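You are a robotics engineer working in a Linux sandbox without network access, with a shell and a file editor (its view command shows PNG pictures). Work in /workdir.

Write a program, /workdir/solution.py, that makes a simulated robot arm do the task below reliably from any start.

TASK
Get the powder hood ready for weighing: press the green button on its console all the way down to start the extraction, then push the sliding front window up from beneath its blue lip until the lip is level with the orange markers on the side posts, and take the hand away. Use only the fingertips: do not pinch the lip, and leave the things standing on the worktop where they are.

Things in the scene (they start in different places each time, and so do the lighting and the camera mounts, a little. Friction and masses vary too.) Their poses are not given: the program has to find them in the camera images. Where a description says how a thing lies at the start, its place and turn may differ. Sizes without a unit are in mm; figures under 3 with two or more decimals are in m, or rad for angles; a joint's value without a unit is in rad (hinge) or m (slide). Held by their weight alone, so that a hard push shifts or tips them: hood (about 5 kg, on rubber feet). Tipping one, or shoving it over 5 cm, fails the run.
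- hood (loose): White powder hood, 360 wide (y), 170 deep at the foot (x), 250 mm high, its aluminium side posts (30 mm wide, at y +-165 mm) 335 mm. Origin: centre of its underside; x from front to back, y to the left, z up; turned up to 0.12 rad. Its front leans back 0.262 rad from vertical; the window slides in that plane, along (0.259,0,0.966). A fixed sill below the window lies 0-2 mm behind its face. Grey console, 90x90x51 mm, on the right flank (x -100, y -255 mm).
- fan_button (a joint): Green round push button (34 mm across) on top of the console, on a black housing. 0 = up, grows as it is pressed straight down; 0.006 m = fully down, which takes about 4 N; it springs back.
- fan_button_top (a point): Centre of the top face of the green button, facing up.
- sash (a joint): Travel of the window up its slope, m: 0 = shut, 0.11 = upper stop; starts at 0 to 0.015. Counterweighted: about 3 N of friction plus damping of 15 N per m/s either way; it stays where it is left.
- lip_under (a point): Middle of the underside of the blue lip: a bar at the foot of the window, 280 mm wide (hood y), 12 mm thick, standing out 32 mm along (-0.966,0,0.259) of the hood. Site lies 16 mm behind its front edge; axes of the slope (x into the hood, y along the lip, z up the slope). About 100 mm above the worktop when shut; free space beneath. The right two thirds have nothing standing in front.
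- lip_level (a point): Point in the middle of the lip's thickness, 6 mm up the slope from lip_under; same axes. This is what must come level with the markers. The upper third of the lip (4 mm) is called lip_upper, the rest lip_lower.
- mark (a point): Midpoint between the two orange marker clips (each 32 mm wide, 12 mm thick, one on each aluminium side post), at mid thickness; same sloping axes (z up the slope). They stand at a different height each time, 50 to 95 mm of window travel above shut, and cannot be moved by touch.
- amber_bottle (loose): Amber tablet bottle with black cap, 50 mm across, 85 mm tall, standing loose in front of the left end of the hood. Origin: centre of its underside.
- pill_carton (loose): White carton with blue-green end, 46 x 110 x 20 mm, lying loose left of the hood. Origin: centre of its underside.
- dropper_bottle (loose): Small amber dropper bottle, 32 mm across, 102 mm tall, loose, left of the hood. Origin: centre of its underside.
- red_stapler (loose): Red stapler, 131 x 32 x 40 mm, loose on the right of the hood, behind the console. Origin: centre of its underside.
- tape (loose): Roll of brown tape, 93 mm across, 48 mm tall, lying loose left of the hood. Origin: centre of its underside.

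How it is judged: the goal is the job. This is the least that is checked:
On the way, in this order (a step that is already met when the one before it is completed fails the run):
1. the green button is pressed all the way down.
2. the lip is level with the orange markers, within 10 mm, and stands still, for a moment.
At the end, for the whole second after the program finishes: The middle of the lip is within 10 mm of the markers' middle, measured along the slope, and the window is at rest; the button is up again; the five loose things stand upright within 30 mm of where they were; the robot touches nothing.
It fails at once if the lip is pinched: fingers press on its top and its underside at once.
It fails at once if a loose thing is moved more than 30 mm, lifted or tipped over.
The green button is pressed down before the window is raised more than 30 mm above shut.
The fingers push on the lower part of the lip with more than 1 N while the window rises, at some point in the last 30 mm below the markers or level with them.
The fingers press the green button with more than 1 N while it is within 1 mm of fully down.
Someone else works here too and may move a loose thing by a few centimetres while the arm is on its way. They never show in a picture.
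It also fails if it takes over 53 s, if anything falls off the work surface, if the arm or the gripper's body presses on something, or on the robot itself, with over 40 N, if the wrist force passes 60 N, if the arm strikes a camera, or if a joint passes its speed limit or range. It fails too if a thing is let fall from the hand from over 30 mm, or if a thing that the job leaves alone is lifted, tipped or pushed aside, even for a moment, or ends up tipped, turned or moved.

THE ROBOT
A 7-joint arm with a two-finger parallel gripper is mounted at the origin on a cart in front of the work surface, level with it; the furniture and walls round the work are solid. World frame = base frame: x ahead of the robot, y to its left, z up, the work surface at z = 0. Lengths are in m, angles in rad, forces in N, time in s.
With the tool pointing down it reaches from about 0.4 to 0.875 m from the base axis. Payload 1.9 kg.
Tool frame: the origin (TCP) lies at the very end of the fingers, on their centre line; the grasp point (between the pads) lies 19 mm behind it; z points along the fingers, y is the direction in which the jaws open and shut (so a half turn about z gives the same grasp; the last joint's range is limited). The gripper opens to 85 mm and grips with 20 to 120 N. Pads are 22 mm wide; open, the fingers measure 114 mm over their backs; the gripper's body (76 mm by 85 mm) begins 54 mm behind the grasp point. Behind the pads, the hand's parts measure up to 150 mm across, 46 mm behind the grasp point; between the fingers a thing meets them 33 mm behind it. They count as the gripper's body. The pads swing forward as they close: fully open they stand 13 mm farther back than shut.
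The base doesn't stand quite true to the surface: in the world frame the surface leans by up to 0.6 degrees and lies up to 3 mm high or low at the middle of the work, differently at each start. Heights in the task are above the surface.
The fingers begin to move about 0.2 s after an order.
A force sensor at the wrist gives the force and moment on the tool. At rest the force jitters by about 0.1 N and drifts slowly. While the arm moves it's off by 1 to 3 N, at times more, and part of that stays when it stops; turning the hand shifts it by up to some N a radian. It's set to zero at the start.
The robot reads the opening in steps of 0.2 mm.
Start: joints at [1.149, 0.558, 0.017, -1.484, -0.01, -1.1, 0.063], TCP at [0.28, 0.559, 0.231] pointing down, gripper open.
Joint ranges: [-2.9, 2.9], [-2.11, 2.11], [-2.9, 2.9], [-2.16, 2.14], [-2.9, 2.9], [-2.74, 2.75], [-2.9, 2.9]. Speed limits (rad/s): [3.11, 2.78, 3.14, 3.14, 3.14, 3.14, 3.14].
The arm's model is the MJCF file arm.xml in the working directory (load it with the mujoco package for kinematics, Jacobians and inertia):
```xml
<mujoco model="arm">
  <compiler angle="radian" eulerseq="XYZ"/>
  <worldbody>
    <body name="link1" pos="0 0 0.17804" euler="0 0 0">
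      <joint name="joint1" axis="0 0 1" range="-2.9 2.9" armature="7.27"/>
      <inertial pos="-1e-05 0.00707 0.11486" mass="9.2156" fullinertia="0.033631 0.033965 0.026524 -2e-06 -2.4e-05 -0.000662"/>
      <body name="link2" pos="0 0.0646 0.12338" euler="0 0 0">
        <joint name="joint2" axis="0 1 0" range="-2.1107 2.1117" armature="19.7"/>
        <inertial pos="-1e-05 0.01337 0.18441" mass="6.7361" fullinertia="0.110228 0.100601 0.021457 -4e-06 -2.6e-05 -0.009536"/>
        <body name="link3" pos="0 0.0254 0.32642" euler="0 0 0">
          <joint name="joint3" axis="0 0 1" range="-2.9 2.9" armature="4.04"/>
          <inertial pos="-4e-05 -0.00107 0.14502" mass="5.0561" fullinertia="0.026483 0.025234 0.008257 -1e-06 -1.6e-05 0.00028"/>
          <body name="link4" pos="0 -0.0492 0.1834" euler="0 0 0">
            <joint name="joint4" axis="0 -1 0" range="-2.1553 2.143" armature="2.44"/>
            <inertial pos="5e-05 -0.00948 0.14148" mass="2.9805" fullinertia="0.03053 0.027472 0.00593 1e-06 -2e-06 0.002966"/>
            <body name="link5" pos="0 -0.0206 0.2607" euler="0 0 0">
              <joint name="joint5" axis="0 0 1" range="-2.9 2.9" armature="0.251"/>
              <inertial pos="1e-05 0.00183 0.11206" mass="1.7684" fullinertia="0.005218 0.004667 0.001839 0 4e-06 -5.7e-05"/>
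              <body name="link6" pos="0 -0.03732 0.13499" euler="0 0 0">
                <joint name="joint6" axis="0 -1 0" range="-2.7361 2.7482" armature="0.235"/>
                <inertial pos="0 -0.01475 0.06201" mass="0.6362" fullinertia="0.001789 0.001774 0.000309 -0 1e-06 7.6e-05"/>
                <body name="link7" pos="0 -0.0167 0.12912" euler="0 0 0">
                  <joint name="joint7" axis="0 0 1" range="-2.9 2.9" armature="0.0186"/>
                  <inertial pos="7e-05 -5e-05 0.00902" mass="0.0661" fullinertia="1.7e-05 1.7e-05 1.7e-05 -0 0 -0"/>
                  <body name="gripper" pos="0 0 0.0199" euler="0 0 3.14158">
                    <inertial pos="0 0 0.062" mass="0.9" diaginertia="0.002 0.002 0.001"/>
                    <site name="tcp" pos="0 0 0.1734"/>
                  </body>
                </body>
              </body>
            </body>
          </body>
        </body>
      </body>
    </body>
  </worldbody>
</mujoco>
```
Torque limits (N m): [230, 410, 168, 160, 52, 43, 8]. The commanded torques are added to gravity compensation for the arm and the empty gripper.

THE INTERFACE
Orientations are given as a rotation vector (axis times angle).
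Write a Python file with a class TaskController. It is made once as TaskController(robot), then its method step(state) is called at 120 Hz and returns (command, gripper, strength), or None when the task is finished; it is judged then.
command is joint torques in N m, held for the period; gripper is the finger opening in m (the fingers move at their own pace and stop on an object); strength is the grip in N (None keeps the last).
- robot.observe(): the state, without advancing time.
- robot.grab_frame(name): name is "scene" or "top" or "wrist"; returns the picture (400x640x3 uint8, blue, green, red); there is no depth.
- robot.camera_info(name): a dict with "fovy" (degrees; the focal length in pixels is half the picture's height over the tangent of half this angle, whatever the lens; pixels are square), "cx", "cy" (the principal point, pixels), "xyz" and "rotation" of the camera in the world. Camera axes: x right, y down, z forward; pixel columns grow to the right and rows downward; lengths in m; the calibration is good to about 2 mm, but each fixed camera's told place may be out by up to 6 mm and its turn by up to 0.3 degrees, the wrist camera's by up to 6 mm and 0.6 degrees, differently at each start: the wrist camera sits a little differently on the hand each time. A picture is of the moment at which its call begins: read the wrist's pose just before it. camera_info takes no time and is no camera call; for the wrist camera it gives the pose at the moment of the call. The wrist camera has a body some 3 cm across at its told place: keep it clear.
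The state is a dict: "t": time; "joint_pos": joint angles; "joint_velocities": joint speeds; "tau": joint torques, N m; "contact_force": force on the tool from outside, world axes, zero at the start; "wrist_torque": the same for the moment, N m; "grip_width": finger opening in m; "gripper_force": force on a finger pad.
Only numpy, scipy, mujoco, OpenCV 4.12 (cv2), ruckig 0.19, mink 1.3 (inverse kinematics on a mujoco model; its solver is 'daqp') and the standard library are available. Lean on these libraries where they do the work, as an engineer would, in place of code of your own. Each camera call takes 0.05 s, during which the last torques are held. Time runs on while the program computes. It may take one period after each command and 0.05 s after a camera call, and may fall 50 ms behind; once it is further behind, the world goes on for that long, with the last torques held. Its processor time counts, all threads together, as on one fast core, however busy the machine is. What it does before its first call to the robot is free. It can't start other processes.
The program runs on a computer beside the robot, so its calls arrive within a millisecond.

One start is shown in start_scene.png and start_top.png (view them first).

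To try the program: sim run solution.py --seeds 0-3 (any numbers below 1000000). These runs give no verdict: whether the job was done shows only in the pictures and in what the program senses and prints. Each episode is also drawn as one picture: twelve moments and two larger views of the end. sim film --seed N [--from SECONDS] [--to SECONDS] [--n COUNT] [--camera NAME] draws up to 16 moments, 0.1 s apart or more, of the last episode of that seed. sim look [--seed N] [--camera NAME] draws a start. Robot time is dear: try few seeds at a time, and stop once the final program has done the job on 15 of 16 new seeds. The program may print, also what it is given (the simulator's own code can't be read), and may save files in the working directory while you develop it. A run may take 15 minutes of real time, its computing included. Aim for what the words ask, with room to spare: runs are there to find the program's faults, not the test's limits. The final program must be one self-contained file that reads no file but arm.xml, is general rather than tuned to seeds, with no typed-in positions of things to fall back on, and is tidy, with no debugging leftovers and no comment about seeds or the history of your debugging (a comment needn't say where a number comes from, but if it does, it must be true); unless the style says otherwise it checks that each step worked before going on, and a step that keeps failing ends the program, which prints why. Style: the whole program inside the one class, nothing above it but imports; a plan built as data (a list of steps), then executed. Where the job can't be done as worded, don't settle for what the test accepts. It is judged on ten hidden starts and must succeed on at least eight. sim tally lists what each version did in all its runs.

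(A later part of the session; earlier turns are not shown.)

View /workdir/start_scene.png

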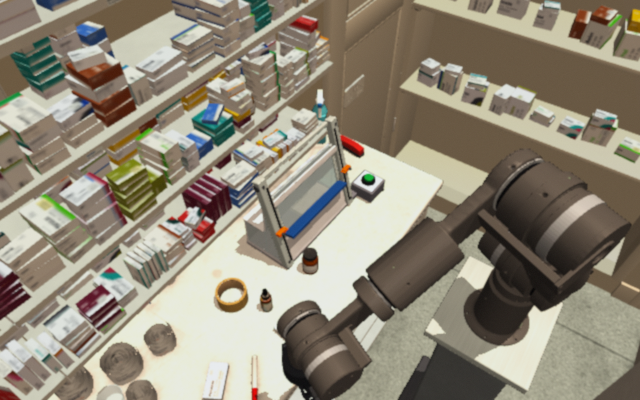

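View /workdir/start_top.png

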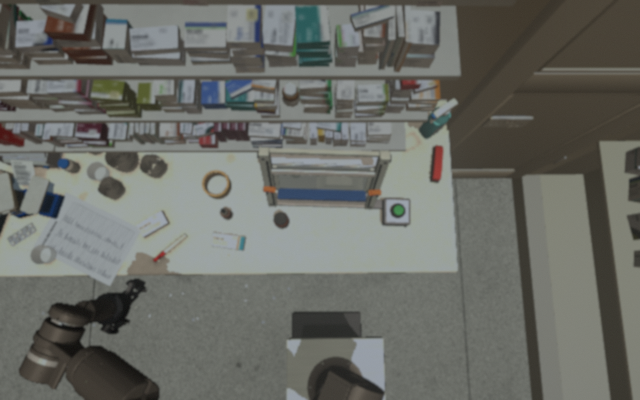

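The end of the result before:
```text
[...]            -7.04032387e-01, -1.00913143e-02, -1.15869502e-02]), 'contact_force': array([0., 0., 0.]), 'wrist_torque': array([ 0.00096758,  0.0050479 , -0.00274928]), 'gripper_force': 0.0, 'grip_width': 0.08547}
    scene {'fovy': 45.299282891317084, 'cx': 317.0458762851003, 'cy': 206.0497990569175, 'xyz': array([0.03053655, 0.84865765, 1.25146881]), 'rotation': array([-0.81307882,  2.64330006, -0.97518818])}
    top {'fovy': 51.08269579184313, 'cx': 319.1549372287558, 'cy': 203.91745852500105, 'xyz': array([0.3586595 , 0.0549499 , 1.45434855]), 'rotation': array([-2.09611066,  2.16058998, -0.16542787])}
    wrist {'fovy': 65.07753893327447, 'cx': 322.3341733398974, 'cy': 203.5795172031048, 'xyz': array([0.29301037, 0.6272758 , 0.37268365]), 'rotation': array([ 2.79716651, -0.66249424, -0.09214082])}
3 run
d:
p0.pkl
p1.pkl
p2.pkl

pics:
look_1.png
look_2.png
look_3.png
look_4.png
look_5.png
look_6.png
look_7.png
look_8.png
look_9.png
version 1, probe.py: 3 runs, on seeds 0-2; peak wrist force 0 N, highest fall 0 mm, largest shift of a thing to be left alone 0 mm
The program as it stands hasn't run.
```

```bash
cd /workdir; cat > a.py <<'E'
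import pickle,cv2,numpy as np,mujoco
from scipy.spatial.transform import Rotation as R
np.set_printoptions(precision=4,suppress=True)
m=mujoco.MjModel.from_xml_path('arm.xml');d=mujoco.MjData(m)
rows=[]
for k in range(3):
    p=pickle.load(open(f'd/p{k}.pkl','rb'))
    d.qpos[:]=p['st']['joint_pos'];mujoco.mj_forward(m,d)
    T=d.site_xmat[0].reshape(3,3);x=d.site_xpos[0]
    c=p['wrist'][0];print(x,T,T.T@(c['xyz']-x),T.T@R.from_rotvec(c['rotation']).as_matrix(),sep='\n')
    a=cv2.resize(p['scene'][1][80:280,220:420],None,fx=4,fy=4,interpolation=cv2.INTER_CUBIC)
    b=cv2.resize(p['top'][1][100:300,240:480],None,fx=4,fy=4,interpolation=cv2.INTER_CUBIC)
    rows.append(np.hstack([a,b]))
cv2.imwrite('m.png',np.vstack(rows[:2]))
print(d.xpos)
E
python a.py
```

View /workdir/m.png

```text
[0.2799 0.5584 0.2304]
[[ 0.4482  0.8939 -0.0008]
 [ 0.8939 -0.4482 -0.0014]
 [-0.0016 -0.     -1.    ]]
[ 0.0672 -0.0192 -0.1424]
[[-0.0004 -0.9634 -0.2682]
 [ 1.     -0.0002 -0.0008]
 [ 0.0007 -0.2682  0.9634]]
[0.2799 0.5584 0.2304]
[[ 0.4482  0.8939 -0.0008]
 [ 0.8939 -0.4482 -0.0014]
 [-0.0016 -0.     -1.    ]]
[ 0.0672 -0.0192 -0.1424]
[[-0.0004 -0.9634 -0.2682]
 [ 1.     -0.0002 -0.0008]
 [ 0.0007 -0.2682  0.9634]]
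[0.2799 0.5584 0.2304]
[[ 0.4482  0.8939 -0.0008]
 [ 0.8939 -0.4482 -0.0014]
 [-0.0016 -0.     -1.    ]]
[ 0.0672 -0.0192 -0.1424]
[[-0.0004 -0.9634 -0.2682]
 [ 1.     -0.0002 -0.0008]
 [ 0.0007 -0.2682  0.9634]]
[[ 0.      0.      0.    ]
 [ 0.      0.      0.178 ]
 [-0.0589  0.0264  0.3014]
 [-0.0113  0.1948  0.5782]
 [ 0.0737  0.264   0.7332]
 [ 0.1834  0.4694  0.6143]
 [ 0.2648  0.5654  0.5528]
 [ 0.2801  0.5587  0.4237]
 [ 0.2801  0.5587  0.4038]]
```

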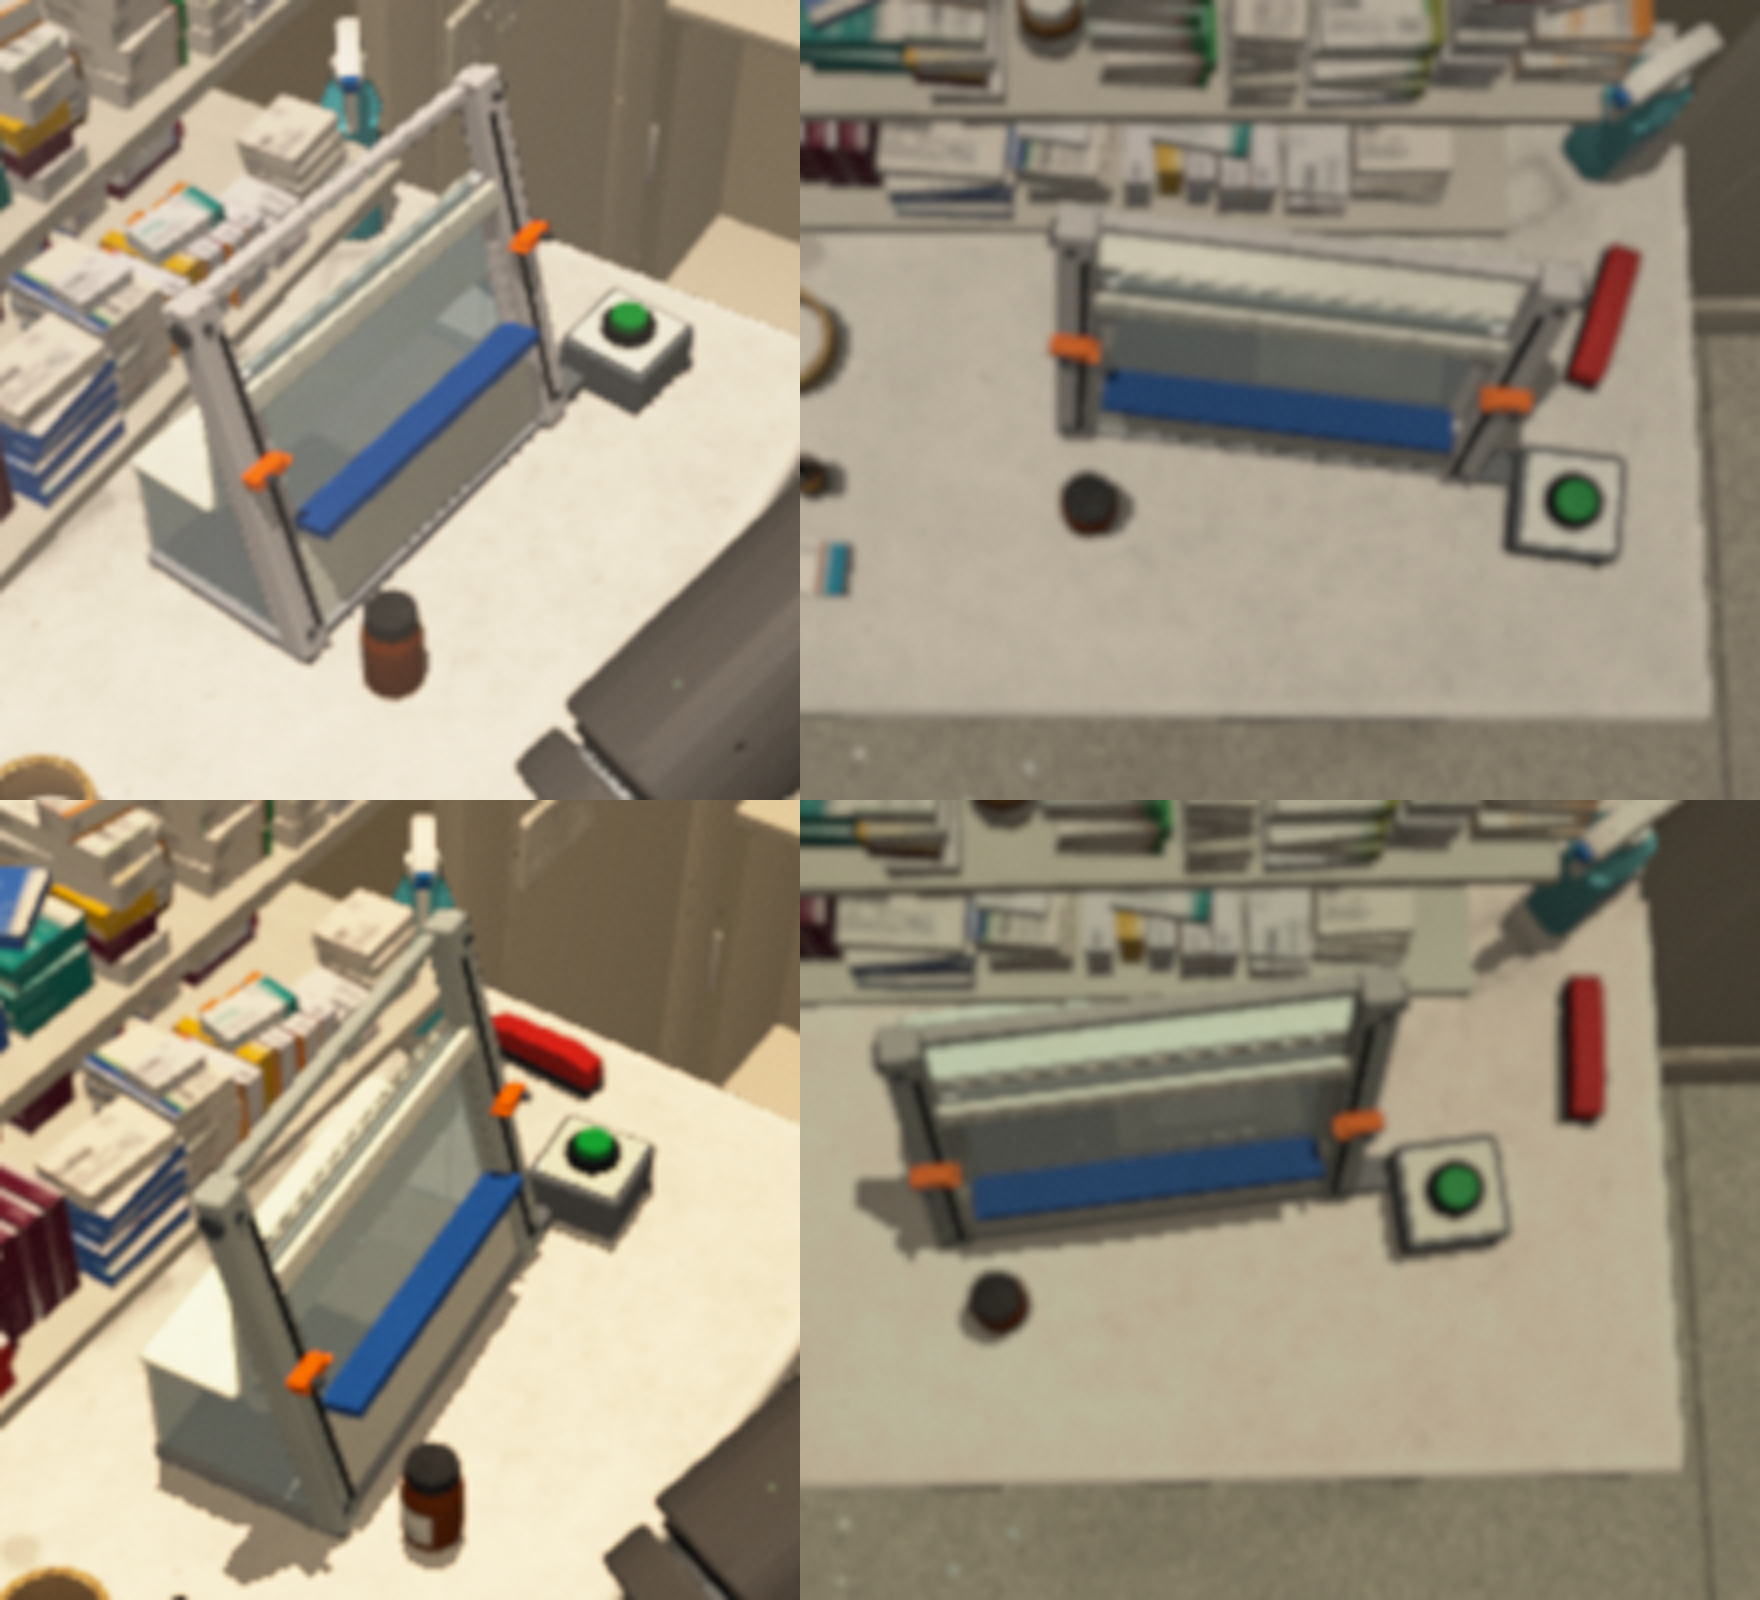

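```bash
cd /workdir; cat > a.py <<'E'
import pickle,cv2,numpy as np,mujoco
from scipy.spatial.transform import Rotation as R
np.set_printoptions(precision=4,suppress=True)
def ray(c,uv):
    f=200/np.tan(np.radians(c['fovy'])/2)
    v=R.from_rotvec(c['rotation']).apply([(uv[0]-c['cx'])/f,(uv[1]-c['cy'])/f,1]);return c['xyz'],v/np.linalg.norm(v)
def tri(rs):
    A=sum(np.eye(3)-np.outer(v,v) for o,v in rs);b=sum((np.eye(3)-np.outer(v,v))@o for o,v in rs)
    p=np.linalg.solve(A,b);return p,max(np.linalg.norm(np.cross(p-o,v)) for o,v in rs)
def pl(c,uv,z):
    o,v=ray(c,uv);return o+v*(z-o[2])/v[2]
S=lambda u,v:(220+u/4-.4,80+v/4-.4)
T=lambda u,v:(240+(u-800)/4-.4,100+v/4-.4)
for k,pts in enumerate([dict(btn=((629,317),(1577,500)),L=((267,470),(1075,349)),Rr=((529,237),(1506,400)),lipL=((327,533),(1103,408)),lipR=((537,338),(1450,450)),bot=((394,607),(1088,498)),postL=((190,300),(1075,225))),
  dict(btn=((594,344),(1457,387)),L=((310,572),(935,375)),Rr=((508,299),(1358,324)),lipL=((362,611),(976,417)),lipR=((522,385),(1324,375)),bot=((432,662),(997,498)))]):
    p=pickle.load(open(f'd/p{k}.pkl','rb'))
    for n,(a,b) in pts.items(): print(n,tri([ray(p['scene'][0],S(*a)),ray(p['top'][0],T(*b))]))
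    print('edge',pl(p['top'][0],T(1200,712 if k==0 else 675),0),pl(p['top'][0],T(1700,712 if k==0 else 675),0))
p=pickle.load(open(f'd/p0.pkl','rb'))
for uv in [(295,346),(390,346),(300,317),(368,317)]: print(pl(p['top'][0],uv,0))
for k in range(3):
  p=pickle.load(open(f'd/p{k}.pkl','rb'))
  for n in('scene','top'):
    h=cv2.cvtColor(p[n][1],cv2.COLOR_BGR2HSV)
    for nm,lo,hi in[('or',(5,170,130),(17,255,255)),('gr',(52,130,70),(78,255,255)),('bl',(100,130,50),(118,255,255))]:
        N,l,s,c=cv2.connectedComponentsWithStats(cv2.inRange(h,lo,hi))
        print(k,n,nm,[(c[i].round().tolist(),int(s[i,4]),np.median(h[l==i],axis=0).tolist()) for i in range(1,N) if s[i,4]>(20 if nm!='bl' else 250)])
E
python a.py
```

```text
btn (array([ 0.5386, -0.3016,  0.0545]), np.float64(0.005016883957929942))
L (array([0.6367, 0.1108, 0.1902]), np.float64(0.004932907412372033))
Rr (array([ 0.598 , -0.2152,  0.1878]), np.float64(0.005347948661637346))
lipL (array([0.6029, 0.0897, 0.117 ]), np.float64(0.006343178432605198))
lipR (array([ 0.5717, -0.1875,  0.108 ]), np.float64(0.00550295802726546))
bot (array([0.5349, 0.1022, 0.0831]), np.float64(0.0060820596809754435))
postL (array([0.6924, 0.107 , 0.3323]), np.float64(0.005018044521591938))
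edge [0.3693 0.011  0.    ] [ 0.3704 -0.4102  0.    ]
btn (array([ 0.5969, -0.2148,  0.0681]), np.float64(0.0025836720181018026))
L (array([0.5955, 0.2028, 0.1776]), np.float64(0.0013882988075839904))
Rr (array([ 0.6305, -0.1183,  0.1774]), np.float64(0.0030480750103289316))
lipL (array([0.5701, 0.1761, 0.1228]), np.float64(0.0008832031924796136))
lipR (array([ 0.602 , -0.1001,  0.11  ]), np.float64(0.002423742188865372))
bot (array([0.5117, 0.1636, 0.0897]), np.float64(0.0040180427893701815))
edge [ 0.3633 -0.0018  0.    ] [ 0.3552 -0.4241  0.    ]
[0.1476 0.1588 0.    ]
[ 0.1486 -0.1532  0.    ]
[0.24   0.1433 0.    ]
[ 0.2407 -0.0825  0.    ]
0 scene or [([562.0, 2.0], 34, [9.0, 201.5, 147.0]), ([68.0, 72.0], 79, [9.0, 178.0, 147.0]), ([352.0, 139.0], 44, [11.0, 224.5, 224.5]), ([286.0, 197.0], 56, [11.0, 211.5, 229.0])]
0 scene gr [([377.0, 159.0], 45, [63.0, 168.0, 152.0])]
0 scene bl [([324.0, 186.0], 556, [109.0, 155.0, 151.0])]
0 top or [([451.0, 101.0], 34, [14.0, 181.5, 158.0]), ([308.0, 186.0], 52, [10.0, 198.0, 178.5]), ([416.0, 199.0], 54, [10.0, 198.0, 179.0])]
0 top gr [([434.0, 225.0], 81, [65.0, 154.0, 108.0])]
0 top bl [([359.0, 202.0], 823, [107.0, 166.0, 104.0])]
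1 scene or [([607.0, 4.0], 99, [9.0, 200.0, 161.0]), ([586.0, 9.0], 94, [9.0, 209.5, 157.0]), ([82.0, 56.0], 22, [9.0, 206.0, 154.5]), ([105.0, 61.0], 161, [9.0, 200.0, 160.0]), ([103.0, 90.0], 46, [9.0, 196.0, 144.5]), ([346.0, 154.0], 44, [12.0, 255.0, 221.5]), ([179.0, 225.0], 32, [9.0, 188.0, 165.5]), ([297.0, 222.0], 67, [12.0, 255.0, 229.0])]
1 scene gr [([16.0, 92.0], 122, [64.0, 180.0, 151.0]), ([368.0, 165.0], 52, [65.0, 216.0, 156.5])]
1 scene bl [([325.0, 203.0], 697, [107.0, 189.0, 145.0])]
1 top or [([439.0, 90.0], 40, [15.0, 182.5, 155.0]), ([379.0, 180.0], 52, [11.0, 201.0, 167.0]), ([274.0, 193.0], 57, [11.0, 201.0, 167.0])]
1 top gr [([404.0, 196.0], 77, [64.0, 152.0, 113.0])]
1 top bl [([326.0, 194.0], 797, [106.0, 158.0, 99.0])]
2 scene or [([593.0, 7.0], 94, [9.0, 195.0, 149.0]), ([573.0, 11.0], 80, [9.0, 208.0, 145.0]), ([94.0, 63.0], 46, [9.0, 185.5, 153.5]), ([78.0, 69.0], 103, [9.0, 202.0, 148.0]), ([82.0, 96.0], 42, [8.5, 194.5, 139.0]), ([282.0, 149.0], 21, [13.0, 195.0, 160.0]), ([275.0, 153.0], 22, [15.0, 198.0, 147.5]), ([351.0, 166.0], 52, [13.0, 255.0, 229.0]), ([282.0, 227.0], 71, [12.0, 255.0, 229.0]), ([165.0, 230.0], 25, [9.0, 182.0, 153.0])]
2 scene gr [([4.0, 93.0], 36, [66.0, 183.0, 144.5]), ([377.0, 183.0], 59, [66.0, 216.0, 142.0])]
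2 scene bl [([80.0, 31.0], 276, [109.0, 156.0, 123.0]), ([321.0, 214.0], 750, [109.0, 197.0, 120.0])]
2 top or [([438.0, 92.0], 39, [14.0, 180.0, 160.0]), ([274.0, 198.0], 54, [11.0, 199.0, 178.5]), ([379.0, 205.0], 55, [11.0, 196.0, 180.0])]
2 top gr [([401.0, 227.0], 85, [65.0, 151.0, 113.0])]
2 top bl [([326.0, 210.0], 777, [108.0, 166.0, 93.0])]
```

```bash
cd /workdir; cat > ik.py <<'E'
import numpy as np,mujoco
from scipy.optimize import least_squares
from scipy.spatial.transform import Rotation as R
np.set_printoptions(precision=2,suppress=True,linewidth=150)
m=mujoco.MjModel.from_xml_path('arm.xml');d=mujoco.MjData(m)
def fk(q):
    d.qpos[:]=q;mujoco.mj_kinematics(m,d);return d.site_xpos[0].copy(),d.site_xmat[0].reshape(3,3).copy()
def hand(yaw,pitch,roll):
    # x up, z forward
    return (R.from_euler('ZYX',[yaw,pitch,roll],degrees=True).as_matrix()@np.array([[0,0,1],[0,-1,0],[1,0,0.]]))
def ik(p,Rm,q0,w=0.02):
    def f(q):
        x,T=fk(q);return np.r_[(x-p)*10,R.from_matrix(T@Rm.T).as_rotvec()*3,w*(q[3]+1.6),0.002*(q-q0)]
    r=least_squares(f,q0,bounds=(m.jnt_range[:,0]+.05,m.jnt_range[:,1]-.05));return r.x,np.linalg.norm(r.fun[:6])
if __name__=='__main__':
  for P in [(0.60,0,0.09),(0.625,0,0.19),(0.57,0.03,0.09),(0.595,0.03,0.19)]:
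    for yaw in (30,35,40,45,50,55):
      for q0 in ([-0.6,0.6,0,-1.9,1.2,1.3,0],[-0.6,0.6,0,-1.9,-1.9,-1.3,0]):
        q,e=ik(np.array(P),hand(yaw,10,0),np.array(q0,float)); print(P,yaw,q,round(e,3),'elbow',d.xpos[4],'wr',d.xpos[6])
E
python ik.py
```

```text
(0.6, 0, 0.09) 30 [ 0.36  2.06 -1.16 -2.11  0.31  2.36  1.3 ] 0.009 elbow [0.42 0.23 0.1 ] wr [ 0.32 -0.16  0.13]
(0.6, 0, 0.09) 30 [ 0.36  2.06 -1.16 -2.11  0.31  2.36  1.3 ] 0.009 elbow [0.42 0.23 0.1 ] wr [ 0.32 -0.16  0.13]
(0.6, 0, 0.09) 35 [ 0.3   2.06 -1.2  -2.06  0.25  2.44  1.26] 0.0 elbow [0.43 0.21 0.1 ] wr [ 0.33 -0.18  0.13]
(0.6, 0, 0.09) 35 [ 0.3   2.06 -1.2  -2.06  0.25  2.44  1.26] 0.0 elbow [0.43 0.21 0.1 ] wr [ 0.33 -0.18  0.13]
(0.6, 0, 0.09) 40 [ 0.25  2.06 -1.24 -2.    0.19  2.51  1.22] 0.0 elbow [0.44 0.19 0.1 ] wr [ 0.35 -0.2   0.13]
(0.6, 0, 0.09) 40 [ 0.25  2.06 -1.24 -2.    0.19  2.51  1.22] 0.0 elbow [0.44 0.19 0.1 ] wr [ 0.35 -0.2   0.13]
(0.6, 0, 0.09) 45 [ 0.2   2.06 -1.28 -1.95  0.13  2.57  1.18] 0.0 elbow [0.45 0.17 0.1 ] wr [ 0.37 -0.22  0.13]
(0.6, 0, 0.09) 45 [-1.48  1.66  1.17 -2.11 -2.85  0.26  0.96] 0.512 elbow [ 0.12 -0.5   0.21] wr [ 0.42 -0.26  0.11]
(0.6, 0, 0.09) 50 [ 0.16  2.06 -1.32 -1.89  0.07  2.62  1.13] 0.0 elbow [0.45 0.15 0.1 ] wr [ 0.39 -0.24  0.13]
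(0.6, 0, 0.09) 50 [-1.25  1.23  0.93 -2.05  1.24 -0.57 -2.85] 0.0 elbow [ 0.21 -0.45  0.44] wr [ 0.41 -0.25  0.15]
(0.6, 0, 0.09) 55 [ 0.13  2.06 -1.37 -1.82  0.01  2.67  1.08] 0.0 elbow [0.46 0.14 0.1 ] wr [ 0.41 -0.26  0.13]
(0.6, 0, 0.09) 55 [-0.96  1.08  0.51 -1.91  1.32 -0.99 -2.85] 0.0 elbow [ 0.3  -0.35  0.52] wr [ 0.43 -0.27  0.15]
(0.625, 0, 0.19) 30 [ 0.26  2.06 -1.49 -2.11  0.4   2.36  1.65] 0.035 elbow [0.43 0.21 0.1 ] wr [ 0.35 -0.16  0.23]
(0.625, 0, 0.19) 30 [ 0.26  2.06 -1.49 -2.11  0.4   2.36  1.65] 0.035 elbow [0.43 0.21 0.1 ] wr [ 0.35 -0.16  0.23]
(0.625, 0, 0.19) 35 [ 0.22  2.06 -1.52 -2.06  0.4   2.44  1.64] 0.0 elbow [0.44 0.19 0.1 ] wr [ 0.36 -0.18  0.23]
(0.625, 0, 0.19) 35 [ 0.22  2.06 -1.52 -2.06  0.4   2.44  1.64] 0.0 elbow [0.44 0.19 0.1 ] wr [ 0.36 -0.18  0.23]
(0.625, 0, 0.19) 40 [ 0.17  2.06 -1.55 -1.99  0.41  2.5   1.64] 0.0 elbow [0.45 0.17 0.1 ] wr [ 0.38 -0.21  0.23]
(0.625, 0, 0.19) 40 [ 0.18  2.03 -1.51 -2.    0.33  2.51  1.56] 0.0 elbow [0.46 0.17 0.12] wr [ 0.38 -0.21  0.23]
(0.625, 0, 0.19) 45 [ 0.12  2.06 -1.59 -1.92  0.41  2.55  1.63] 0.0 elbow [0.46 0.15 0.1 ] wr [ 0.4  -0.23  0.23]
(0.625, 0, 0.19) 45 [ 0.08  1.3  -0.88 -2.09 -0.99  2.16  0.36] 0.0 elbow [0.47 0.1  0.48] wr [ 0.39 -0.21  0.24]
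(0.625, 0, 0.19) 50 [ 0.08  2.06 -1.63 -1.85  0.42  2.6   1.63] 0.0 elbow [0.46 0.13 0.1 ] wr [ 0.42 -0.25  0.23]
(0.625, 0, 0.19) 50 [-0.01  1.21 -0.78 -2.04 -1.16  2.06  0.29] 0.0 elbow [0.46 0.05 0.52] wr [ 0.41 -0.23  0.24]
(0.625, 0, 0.19) 55 [ 0.04  2.06 -1.66 -1.78  0.43  2.64  1.63] 0.0 elbow [0.47 0.12 0.1 ] wr [ 0.44 -0.26  0.23]
(0.625, 0, 0.19) 55 [-0.33  0.97 -0.36 -1.76  1.69 -1.65 -2.67] 0.0 elbow [ 0.4  -0.09  0.61] wr [ 0.46 -0.27  0.25]
(0.57, 0.03, 0.09) 30 [ 0.39  2.06 -1.1  -2.11  0.34  2.41  1.27] 0.278 elbow [0.41 0.24 0.1 ] wr [ 0.31 -0.15  0.11]
(0.57, 0.03, 0.09) 30 [ 0.39  2.06 -1.1  -2.11  0.34  2.41  1.27] 0.278 elbow [0.41 0.24 0.1 ] wr [ 0.31 -0.15  0.11]
(0.57, 0.03, 0.09) 35 [ 0.35  2.06 -1.14 -2.11  0.27  2.49  1.24] 0.137 elbow [0.42 0.23 0.1 ] wr [ 0.32 -0.16  0.12]
(0.57, 0.03, 0.09) 35 [ 0.35  2.06 -1.14 -2.11  0.27  2.49  1.24] 0.137 elbow [0.42 0.23 0.1 ] wr [ 0.32 -0.16  0.12]
(0.57, 0.03, 0.09) 40 [ 0.32  2.06 -1.18 -2.1   0.21  2.56  1.2 ] 0.0 elbow [0.43 0.21 0.1 ] wr [ 0.32 -0.17  0.13]
(0.57, 0.03, 0.09) 40 [-1.35  1.37  1.06 -2.11  1.21 -0.4  -2.85] 0.541 elbow [ 0.18 -0.48  0.36] wr [ 0.39 -0.24  0.13]
(0.57, 0.03, 0.09) 45 [ 0.27  2.06 -1.22 -2.05  0.14  2.62  1.14] 0.0 elbow [0.44 0.2  0.1 ] wr [ 0.34 -0.19  0.13]
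(0.57, 0.03, 0.09) 45 [-1.31  1.31  1.02 -2.11  1.21 -0.46 -2.85] 0.346 elbow [ 0.19 -0.47  0.39] wr [ 0.4  -0.24  0.14]
(0.57, 0.03, 0.09) 50 [ 0.23  2.06 -1.26 -1.99  0.06  2.67  1.09] 0.0 elbow [0.44 0.18 0.1 ] wr [ 0.36 -0.21  0.13]
(0.57, 0.03, 0.09) 50 [-1.28  1.26  0.97 -2.11  1.2  -0.52 -2.85] 0.151 elbow [ 0.2  -0.46  0.42] wr [ 0.4  -0.24  0.15]
(0.57, 0.03, 0.09) 55 [ 0.19  1.93 -1.19 -1.98 -0.42  2.7   0.67] 0.0 elbow [0.47 0.16 0.16] wr [ 0.38 -0.22  0.14]
(0.57, 0.03, 0.09) 55 [-1.21  1.2   0.88 -2.08  1.2  -0.63 -2.85] 0.0 elbow [ 0.23 -0.44  0.45] wr [ 0.4  -0.24  0.15]
(0.595, 0.03, 0.19) 30 [ 0.29  2.06 -1.45 -2.11  0.43  2.41  1.64] 0.318 elbow [0.43 0.21 0.1 ] wr [ 0.35 -0.16  0.22]
(0.595, 0.03, 0.19) 30 [ 0.29  2.06 -1.45 -2.11  0.43  2.41  1.64] 0.318 elbow [0.43 0.21 0.1 ] wr [ 0.35 -0.16  0.22]
(0.595, 0.03, 0.19) 35 [ 0.26  2.06 -1.47 -2.11  0.42  2.48  1.64] 0.145 elbow [0.44 0.2  0.1 ] wr [ 0.35 -0.17  0.22]
(0.595, 0.03, 0.19) 35 [ 0.26  2.06 -1.47 -2.11  0.42  2.48  1.64] 0.145 elbow [0.44 0.2  0.1 ] wr [ 0.35 -0.17  0.22]
(0.595, 0.03, 0.19) 40 [ 0.23  2.06 -1.5  -2.09  0.42  2.55  1.63] 0.0 elbow [0.44 0.19 0.1 ] wr [ 0.35 -0.18  0.23]
(0.595, 0.03, 0.19) 40 [ 0.23  2.06 -1.5  -2.09  0.42  2.55  1.63] 0.0 elbow [0.44 0.19 0.1 ] wr [ 0.35 -0.18  0.23]
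(0.595, 0.03, 0.19) 45 [ 0.19  2.06 -1.53 -2.03  0.42  2.6   1.63] 0.0 elbow [0.45 0.17 0.1 ] wr [ 0.37 -0.2   0.23]
(0.595, 0.03, 0.19) 45 [ 0.19  2.06 -1.53 -2.03  0.42  2.6   1.63] 0.0 elbow [0.45 0.17 0.1 ] wr [ 0.37 -0.2   0.23]
(0.595, 0.03, 0.19) 50 [ 0.15  2.06 -1.57 -1.96  0.42  2.65  1.62] 0.0 elbow [0.45 0.16 0.1 ] wr [ 0.39 -0.22  0.23]
(0.595, 0.03, 0.19) 50 [-1.03  0.87  0.66 -2.11  1.51 -0.89 -2.85] 0.03 elbow [ 0.26 -0.32  0.61] wr [ 0.41 -0.23  0.25]
(0.595, 0.03, 0.19) 55 [ 0.18  1.78 -1.32 -1.99 -0.48  2.7   0.8 ] 0.0 elbow [0.49 0.17 0.24] wr [ 0.4  -0.23  0.23]
(0.595, 0.03, 0.19) 55 [-0.16  1.03 -0.58 -1.84  1.8  -1.82 -2.72] 0.0 elbow [ 0.43 -0.02  0.59] wr [ 0.43 -0.24  0.25]
```

```bash
cd /workdir; cat > geo.py <<'E'
from ik import *
def prism(hx,poly):
    pts=[]
    for a,b in zip(poly,poly[1:]+poly[:1]):
        n=int(np.hypot(a[0]-b[0],a[1]-b[1])/1.5)+2
        for t in np.linspace(0,1,n):
            y,z=np.array(a)*(1-t)+np.array(b)*t
            for x in np.linspace(-hx,hx,int(hx/2)+2): pts+= [(x,y,z),(x,-y,z)]
    return np.array(pts)
pad=prism(11,[(0,0),(8,0),(14,-37.5),(0,-37.5)])
body=np.vstack([prism(13.5,[(0,-38),(14.5,-38),(32,-50),(30,-58),(2,-51)]),prism(19.5,[(2,-40),(14,-40),(19,-105),(7,-105)]),prism(13,[(32,-50),(63,-85),(55,-95),(22,-55)]),prism(38,[(0,-73),(42.5,-73),(42.5,-170),(0,-170)])])
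S=R.from_euler('y',0.262).as_matrix()
def window(yaw,pitch,roll):
    M=S.T@hand(yaw,pitch,roll); P=pad@M.T;B=body@M.T; t=P[:,0].max(); out=[]
    for dep in range(2,30):
        p=P[:,0]-t+dep;b=B[:,0]-t+dep
        top=P[p>0,2].max()
        dz=np.maximum(np.maximum(top-B[:,2],B[:,2]-top-12),0); c=np.hypot(np.maximum(-b,0),dz).min()
        c=min(c,32-b.max())
        if c>0.5: out.append(dep)
    return max(out) if out else 0
def minyaw(P,pitch):
    for yaw in range(0,70,2):
        ok=True
        for dp in (0,0.085):
            p=np.array(P)+dp*S[:,2];Rm=hand(yaw,pitch,0)
            def f(q):
                x,T=fk(q);return np.r_[(x-p)*10,R.from_matrix(T@Rm.T).as_rotvec()*3,10*max(0,0.42-d.xpos[4,2])]
            lo=m.jnt_range[:,0]+.07;hi=m.jnt_range[:,1]-.07;lo[6]=-9;hi[6]=9
            e=min(np.linalg.norm(least_squares(f,q0,bounds=(lo,hi)).fun) for q0 in([0,1.2,-.8,-2,-1,2,0.3],[-1,1,.6,-2,1.3,-1,-2.8],[-.3,.8,0,-2,1.3,-1,-2]))
            ok&=e<2e-3
            if not ok:break
        if ok:return yaw
for pitch in (10,20,30,35,40,45,50,55,60,65):
    ys=[minyaw(P,pitch) for P in[(0.60,-0.04,0.09),(0.565,0.01,0.09)]]
    s=''
    for y in (ys[0],ys[1]+7):
        s+=f' | yaw {y} eff {np.degrees(np.arctan(np.tan(np.radians(pitch))/np.cos(np.radians(y)))):.0f} '+str([window(y,pitch,r) for r in (-90,-60,-45,-30,-15,0,15,30,45,60)])
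    print(pitch,s)
E
python geo.py
```

```text
10  | yaw 26 eff 11 [29, 29, 29, 29, 29, 29, 29, 29, 29, 29] | yaw 43 eff 14 [26, 26, 25, 26, 26, 23, 22, 24, 29, 29]
20  | yaw 26 eff 22 [29, 29, 29, 29, 29, 29, 29, 29, 29, 29] | yaw 43 eff 26 [24, 24, 24, 23, 23, 21, 21, 23, 26, 28]
30  | yaw 24 eff 32 [29, 29, 29, 29, 29, 29, 29, 29, 29, 29] | yaw 43 eff 38 [22, 22, 22, 20, 20, 20, 21, 22, 22, 25]
35  | yaw 20 eff 37 [29, 29, 29, 29, 29, 29, 29, 29, 29, 29] | yaw 41 eff 43 [22, 22, 21, 20, 20, 21, 22, 22, 22, 25]
40  | yaw 12 eff 41 [29, 29, 29, 29, 29, 29, 29, 29, 29, 29] | yaw 37 eff 46 [23, 23, 22, 21, 22, 22, 23, 23, 23, 24]
45  | yaw 0 eff 45 [29, 28, 29, 28, 29, 29, 29, 28, 29, 28] | yaw 31 eff 49 [23, 23, 22, 23, 23, 23, 23, 23, 24, 24]
50  | yaw 0 eff 50 [26, 26, 26, 26, 26, 27, 26, 26, 26, 26] | yaw 17 eff 51 [25, 25, 25, 25, 24, 24, 25, 25, 25, 24]
55  | yaw 0 eff 55 [23, 23, 23, 23, 23, 24, 23, 23, 23, 23] | yaw 7 eff 55 [23, 23, 23, 23, 23, 23, 24, 23, 23, 23]
60  | yaw 0 eff 60 [20, 20, 20, 20, 21, 22, 21, 20, 20, 20] | yaw 7 eff 60 [20, 20, 20, 20, 20, 21, 21, 20, 20, 20]
65  | yaw 0 eff 65 [17, 17, 17, 17, 18, 20, 18, 17, 17, 17] | yaw 7 eff 65 [17, 17, 17, 17, 18, 19, 18, 18, 17, 17]
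```

```bash
cd /workdir; cat > geo2.py <<'E'
from ik import *
rng=np.random.default_rng(0)
for P,yaw,pitch in [((0.6,-0.04,0.09),30,10),((0.622,-0.04,0.175),30,10),((0.6,-0.04,0.09),0,45),((0.565,0.01,0.09),40,10),((0.587,0.01,0.175),40,10)]:
    p=np.array(P);Rm=hand(yaw,pitch,0)
    def f(q):
        x,T=fk(q);return np.r_[(x-p)*10,R.from_matrix(T@Rm.T).as_rotvec()*3,10*max(0,0.42-d.xpos[4,2])]
    lo=m.jnt_range[:,0]+.07;hi=m.jnt_range[:,1]-.07;lo[6]=-9;hi[6]=9
    print(P,yaw,pitch)
    for q0 in([0,1.2,-.8,-2,-1,2,0.3],[-1,1,.6,-2,1.3,-1,-2.8],[-.3,.8,0,-2,1.3,-1,-2]):
        r=least_squares(f,q0,bounds=(lo,hi));f(r.x);print('  ',r.x,round(np.linalg.norm(r.fun),4),d.xpos[4],d.xpos[6],d.xpos[7])
E
python geo2.py
```

```text
(0.6, -0.04, 0.09) 30 10
   [-0.06  1.41 -0.66 -2.09 -0.87  2.09  0.22] 0.4321 [0.5  0.02 0.41] [ 0.36 -0.23  0.13] [ 0.47 -0.17  0.12]
   [-0.52  1.11 -0.17 -2.08  2.02 -1.56 -3.12] 0.0 [ 0.41 -0.19  0.53] [ 0.33 -0.21  0.15] [ 0.44 -0.14  0.12]
   [-0.52  1.11 -0.17 -2.08  2.02 -1.56 -3.12] 0.0 [ 0.41 -0.19  0.53] [ 0.33 -0.21  0.15] [ 0.44 -0.14  0.12]
(0.622, -0.04, 0.175) 30 10
   [ 0.1   1.42 -0.93 -2.09 -0.7   2.2   0.55] 0.3543 [0.49 0.11 0.42] [ 0.37 -0.22  0.22] [ 0.49 -0.16  0.21]
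   [-0.43  0.92 -0.25 -2.08  2.02 -1.51 -2.91] 0.0 [ 0.38 -0.13  0.62] [ 0.36 -0.21  0.23] [ 0.46 -0.14  0.21]
   [-0.4   0.93 -0.3  -2.08  2.03 -1.54 -2.89] 0.0 [ 0.39 -0.11  0.62] [ 0.36 -0.21  0.24] [ 0.46 -0.14  0.21]
(0.6, -0.04, 0.09) 0 45
   [ 0.58  1.43 -1.28 -2.09 -0.86  1.29  1.43] 0.6089 [0.37 0.34 0.42] [ 0.44 -0.05  0.34] [ 0.53 -0.05  0.24]
   [ 0.5   1.1  -1.07 -2.08  2.29 -1.02 -1.95] 0.0 [0.35 0.27 0.57] [ 0.38 -0.05  0.33] [ 0.46 -0.04  0.23]
   [ 0.47  1.04 -1.01 -2.08  2.29 -0.96 -2.  ] 0.0 [0.35 0.25 0.59] [ 0.38 -0.05  0.33] [ 0.46 -0.04  0.23]
(0.565, 0.01, 0.09) 40 10
   [-0.06  1.41 -0.68 -2.09 -1.09  2.13  0.09] 0.4861 [0.5  0.02 0.41] [ 0.36 -0.23  0.13] [ 0.46 -0.15  0.11]
   [-0.48  1.12 -0.2  -2.08  1.88 -1.58 -3.14] 0.0 [ 0.42 -0.17  0.53] [ 0.33 -0.21  0.15] [ 0.42 -0.11  0.12]
   [-0.44  1.13 -0.24 -2.08  1.89 -1.62 -3.13] 0.0 [ 0.43 -0.16  0.53] [ 0.33 -0.21  0.15] [ 0.42 -0.11  0.12]
(0.587, 0.01, 0.175) 40 10
   [ 0.1   1.42 -0.96 -2.09 -0.92  2.3   0.4 ] 0.4209 [0.49 0.11 0.42] [ 0.38 -0.22  0.22] [ 0.48 -0.14  0.21]
   [-0.38  0.93 -0.29 -2.08  1.88 -1.57 -2.93] 0.0 [ 0.39 -0.11  0.62] [ 0.35 -0.21  0.23] [ 0.44 -0.11  0.21]
   [-0.31  0.96 -0.38 -2.07  1.91 -1.64 -2.9 ] 0.0 [ 0.4  -0.08  0.61] [ 0.35 -0.21  0.23] [ 0.44 -0.11  0.21]
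```

```bash
cd /workdir; cat > ex.py <<'E'
import numpy as np, cv2, pickle, os, mujoco, mink, time
from ruckig import Ruckig, InputParameter, Trajectory
from scipy.spatial.transform import Rotation as R
class TaskController:
    DT=1/120
    def __init__(s, robot):
        s.r=robot; s.m=mujoco.MjModel.from_xml_path('arm.xml'); s.d=mujoco.MjData(s.m)
        s.cfg=mink.Configuration(s.m); s.ft=mink.FrameTask('tcp','site',1.0,0.3,lm_damping=1e-3); s.pt=mink.PostureTask(s.m,1e-3)
        s.lim=[mink.ConfigurationLimit(s.m,min_distance_from_limits=0.08)]
        s.I=np.zeros(7); s.g=s.run(); s.log=[]; s.views=[]; s.q=None
    def hand(s,yaw,pitch,roll):
        return (R.from_euler('ZYX',[yaw,pitch,roll],degrees=True).as_matrix()@np.array([[0,0,1],[0,-1,0],[1,0,0.]]))
    def ik(s,p,Rm,q0,n=60):
        s.cfg.update(np.array(q0,float)); s.ft.set_target(mink.SE3.from_rotation_and_translation(mink.SO3.from_matrix(Rm),np.array(p,float)));s.pt.set_target(np.array(q0,float))
        for i in range(n):
            s.cfg.integrate_inplace(mink.solve_ik(s.cfg,[s.ft,s.pt],1.0,'daqp',damping=1e-4,limits=s.lim),1.0)
            e=np.linalg.norm(s.ft.compute_error(s.cfg))
            if e<1e-4:break
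        return s.cfg.q.copy(),e
    def move(s,q):
        i=InputParameter(7);i.current_position=list(s.q);i.target_position=list(q);i.max_velocity=[.8,.6,.8,.8,1.2,1.2,1.6];i.max_acceleration=[1.5]*4+[3]*3;i.max_jerk=[8]*4+[15]*3
        from ruckig import Synchronization
        i.synchronization=Synchronization.Phase
        tr=Trajectory(7);Ruckig(7).calculate(i,tr)
        for t in np.arange(0,tr.duration+s.DT,s.DT):
            s.q,s.v,s.a=map(np.array,tr.at_time(min(t,tr.duration)));yield
    def wait(s,T):
        s.v=s.a=np.zeros(7)
        for _ in range(int(T/s.DT)):yield
    def snap(s,*ns):
        for n in ns:
            s.views.append((n,s.r.camera_info(n),s.r.grab_frame(n),s.st['joint_pos'].copy()))
            yield from s.wait(.05)
    def poses(s):
        D=[0,.5,0,-1.8,0,-.9,0];S=[-.5,1.0,-.2,-2,2,-1.55,-2.4]
        return [((0.33,0.33,0.33),(45,90,0),[.8]+D[1:]),((0.50,0.0,0.33),(0,80,0),D),((0.53,-0.25,0.2),(0,90,0),[-.4]+D[1:]),((0.55,-0.27,0.15),(-90,90,0),[-.4]+D[1:6]+[1.1]),
          ((0.48,-0.25,0.28),(0,90,0),[-.4]+D[1:]),((0.48,-0.13,0.25),(52,20,35),S),((0.50,-0.11,0.12),(48,8,35),S),((0.545,-0.06,0.09),(42,8,35),S)]
    def run(s):
        yield from s.snap('scene','top')
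        for p,o,q0 in s.poses():
            t=time.process_time();q,e=s.ik(p,s.hand(*o),q0);print(q.round(2),e,time.process_time()-t)
            yield from s.move(q);yield from s.wait(.5);yield from s.snap('wrist')
        yield from s.snap('scene','top')
    def step(s, st):
        s.st=st
        if s.q is None: s.q=st['joint_pos'].copy();s.v=s.a=np.zeros(7)
        try: next(s.g)
        except StopIteration:
            pickle.dump((s.views,s.log),open(f'd/e{len(os.listdir("d"))}.pkl','wb'));return None
        st=s.r.observe();q=st['joint_pos'];v=st['joint_velocities']
        s.d.qpos[:]=q;s.d.qvel[:]=0;mujoco.mj_forward(s.m,s.d);g=s.d.qfrc_bias.copy()
        s.d.qvel[:]=s.v;mujoco.mj_forward(s.m,s.d)
        e=s.q-q;s.I+=e*s.DT
        acc=s.a+600*e+42*(s.v-v)+2500*s.I;tau=np.zeros(7);mujoco.mj_mulM(s.m,s.d,tau,acc)
        tau+=s.d.qfrc_bias-g
        s.log.append(np.r_[st['t'],s.q,q,s.v,v,tau,st['contact_force'],st['grip_width']])
        return tau,0.0,40
E
cat > chk.py <<'E'
from ex import *
import ik
c=TaskController(None);c.q=np.array([1.149, 0.558, 0.017, -1.484, -0.01, -1.1, 0.063])
for p,o,q0 in c.poses():
    q,e=c.ik(p,c.hand(*o),q0);print(p,q,e)
    for k,_ in enumerate(c.move(q)):
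        if k%30==0: x,T=ik.fk(c.q);print('    ',x,x+T@[.067,-.02,-.142],ik.d.xpos[6],ik.d.xpos[4])
E
python chk.py
```

```text
(0.33, 0.33, 0.33) [ 0.87  0.2  -0.01 -1.76  0.   -1.18  0.07] 4.5800766690881545e-06
     [0.28 0.56 0.23] [0.29 0.63 0.37] [0.27 0.57 0.55] [0.07 0.26 0.73]
     [0.29 0.55 0.24] [0.3  0.61 0.38] [0.27 0.55 0.56] [0.07 0.25 0.74]
     [0.31 0.48 0.27] [0.33 0.55 0.41] [0.3  0.49 0.59] [0.07 0.21 0.76]
     [0.33 0.39 0.31] [0.36 0.45 0.45] [0.32 0.4  0.63] [0.05 0.14 0.79]
     [0.33 0.34 0.33] [0.36 0.4  0.47] [0.32 0.35 0.65] [0.04 0.11 0.8 ]
(0.5, 0.0, 0.33) [ 0.1   0.16 -0.03 -1.82 -0.01 -0.99  0.08] 1.1649253757617813e-06
     [0.33 0.33 0.33] [0.36 0.39 0.47] [0.32 0.34 0.65] [0.03 0.1  0.8 ]
     [0.34 0.32 0.33] [0.37 0.38 0.47] [0.32 0.33 0.65] [0.03 0.1  0.8 ]
     [0.37 0.29 0.33] [0.41 0.34 0.47] [0.36 0.3  0.65] [0.04 0.1  0.8 ]
     [0.43 0.22 0.33] [0.47 0.26 0.48] [0.4  0.22 0.65] [0.06 0.08 0.8 ]
     [0.47 0.13 0.33] [0.52 0.16 0.48] [0.43 0.13 0.65] [0.07 0.07 0.8 ]
     [0.49 0.05 0.33] [0.54 0.07 0.48] [0.44 0.06 0.65] [0.07 0.06 0.8 ]
     [0.5  0.   0.33] [0.54 0.02 0.48] [0.44 0.02 0.65] [0.08 0.05 0.8 ]
(0.53, -0.25, 0.2) [-0.47  0.5   0.13 -1.67 -0.07 -0.98 -0.32] 6.482237093526185e-06
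     [ 0.5  -0.    0.33] [0.54 0.02 0.48] [0.44 0.02 0.65] [0.08 0.05 0.8 ]
     [ 0.5  -0.01  0.33] [0.55 0.01 0.48] [0.45 0.01 0.64] [0.08 0.05 0.8 ]
     [ 0.52 -0.05  0.31] [ 0.57 -0.03  0.45] [ 0.48 -0.03  0.62] [0.12 0.04 0.8 ]
     [ 0.54 -0.13  0.26] [ 0.59 -0.11  0.41] [ 0.51 -0.11  0.59] [0.18 0.   0.78]
     [ 0.54 -0.21  0.22] [ 0.6  -0.19  0.37] [ 0.53 -0.19  0.55] [ 0.23 -0.05  0.76]
     [ 0.53 -0.25  0.2 ] [ 0.6  -0.23  0.34] [ 0.54 -0.23  0.52] [ 0.24 -0.07  0.75]
(0.55, -0.27, 0.15) [-0.41  0.62  0.02 -1.61 -0.01 -0.91  1.18] 3.5826905973669183e-06
     [ 0.53 -0.25  0.2 ] [ 0.6  -0.23  0.34] [ 0.54 -0.23  0.52] [ 0.24 -0.08  0.75]
     [ 0.53 -0.25  0.2 ] [ 0.6  -0.23  0.34] [ 0.54 -0.23  0.52] [ 0.24 -0.08  0.74]
     [ 0.53 -0.25  0.19] [ 0.6  -0.25  0.33] [ 0.54 -0.24  0.51] [ 0.25 -0.08  0.74]
     [ 0.54 -0.26  0.18] [ 0.6  -0.28  0.32] [ 0.54 -0.24  0.5 ] [ 0.26 -0.08  0.73]
     [ 0.54 -0.26  0.17] [ 0.59 -0.31  0.31] [ 0.55 -0.25  0.49] [ 0.27 -0.08  0.73]
     [ 0.55 -0.27  0.16] [ 0.58 -0.33  0.3 ] [ 0.55 -0.25  0.48] [ 0.28 -0.08  0.72]
     [ 0.55 -0.27  0.15] [ 0.57 -0.34  0.29] [ 0.56 -0.25  0.47] [ 0.29 -0.08  0.72]
(0.48, -0.25, 0.28) [-0.5   0.35  0.11 -1.68 -0.04 -1.11 -0.38] 7.698925481352414e-06
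     [ 0.55 -0.27  0.15] [ 0.57 -0.34  0.29] [ 0.56 -0.25  0.47] [ 0.29 -0.08  0.72]
     [ 0.55 -0.27  0.15] [ 0.57 -0.34  0.3 ] [ 0.55 -0.25  0.48] [ 0.29 -0.08  0.72]
     [ 0.54 -0.27  0.17] [ 0.58 -0.33  0.31] [ 0.55 -0.25  0.49] [ 0.27 -0.08  0.73]
     [ 0.53 -0.26  0.2 ] [ 0.58 -0.31  0.35] [ 0.53 -0.25  0.53] [ 0.25 -0.07  0.74]
     [ 0.51 -0.26  0.24] [ 0.57 -0.28  0.38] [ 0.51 -0.24  0.56] [ 0.22 -0.06  0.76]
     [ 0.49 -0.25  0.26] [ 0.56 -0.25  0.41] [ 0.5  -0.24  0.59] [ 0.19 -0.06  0.77]
     [ 0.48 -0.25  0.28] [ 0.55 -0.23  0.42] [ 0.49 -0.23  0.6 ] [ 0.18 -0.05  0.78]
(0.48, -0.13, 0.25) [-0.62  0.73 -0.41 -1.87  1.31 -1.63 -2.03] 4.116773908121297e-05
     [ 0.48 -0.25  0.28] [ 0.55 -0.23  0.42] [ 0.49 -0.23  0.6 ] [ 0.18 -0.05  0.78]
     [ 0.46 -0.24  0.26] [ 0.53 -0.23  0.4 ] [ 0.48 -0.25  0.59] [ 0.18 -0.06  0.78]
     [ 0.41 -0.21  0.23] [ 0.49 -0.23  0.36] [ 0.46 -0.29  0.54] [ 0.21 -0.07  0.76]
     [ 0.4  -0.15  0.21] [ 0.47 -0.2   0.34] [ 0.43 -0.32  0.49] [ 0.23 -0.09  0.75]
     [ 0.42 -0.11  0.22] [ 0.46 -0.19  0.35] [ 0.39 -0.34  0.45] [ 0.25 -0.11  0.74]
     [ 0.45 -0.11  0.24] [ 0.45 -0.2   0.36] [ 0.36 -0.36  0.41] [ 0.27 -0.12  0.72]
     [ 0.48 -0.12  0.25] [ 0.44 -0.22  0.36] [ 0.32 -0.37  0.38] [ 0.28 -0.14  0.7 ]
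     [ 0.48 -0.13  0.25] [ 0.43 -0.23  0.36] [ 0.31 -0.38  0.37] [ 0.29 -0.15  0.7 ]
(0.5, -0.11, 0.12) [-0.67  1.11 -0.32 -1.89  1.51 -1.73 -2.39] 9.501987155748818e-06
     [ 0.48 -0.13  0.25] [ 0.43 -0.23  0.36] [ 0.31 -0.38  0.37] [ 0.29 -0.15  0.7 ]
     [ 0.48 -0.13  0.24] [ 0.43 -0.23  0.35] [ 0.31 -0.38  0.36] [ 0.3  -0.16  0.69]
     [ 0.49 -0.12  0.21] [ 0.43 -0.23  0.31] [ 0.31 -0.38  0.3 ] [ 0.33 -0.18  0.65]
     [ 0.5  -0.12  0.16] [ 0.43 -0.23  0.25] [ 0.31 -0.37  0.23] [ 0.36 -0.22  0.59]
     [ 0.5  -0.11  0.13] [ 0.43 -0.22  0.21] [ 0.3  -0.36  0.18] [ 0.38 -0.24  0.55]
(0.545, -0.06, 0.09) [-0.58  1.16 -0.26 -1.97  1.72 -1.66 -2.47] 3.942119745135721e-06
     [ 0.5  -0.11  0.12] [ 0.43 -0.22  0.21] [ 0.3  -0.36  0.17] [ 0.38 -0.25  0.54]
     [ 0.51 -0.1   0.12] [ 0.44 -0.21  0.2 ] [ 0.3  -0.35  0.16] [ 0.38 -0.24  0.54]
     [ 0.54 -0.07  0.1 ] [ 0.46 -0.18  0.18] [ 0.32 -0.3   0.14] [ 0.4  -0.23  0.52]
     [ 0.54 -0.06  0.09] [ 0.46 -0.16  0.18] [ 0.32 -0.29  0.14] [ 0.41 -0.22  0.52]
```

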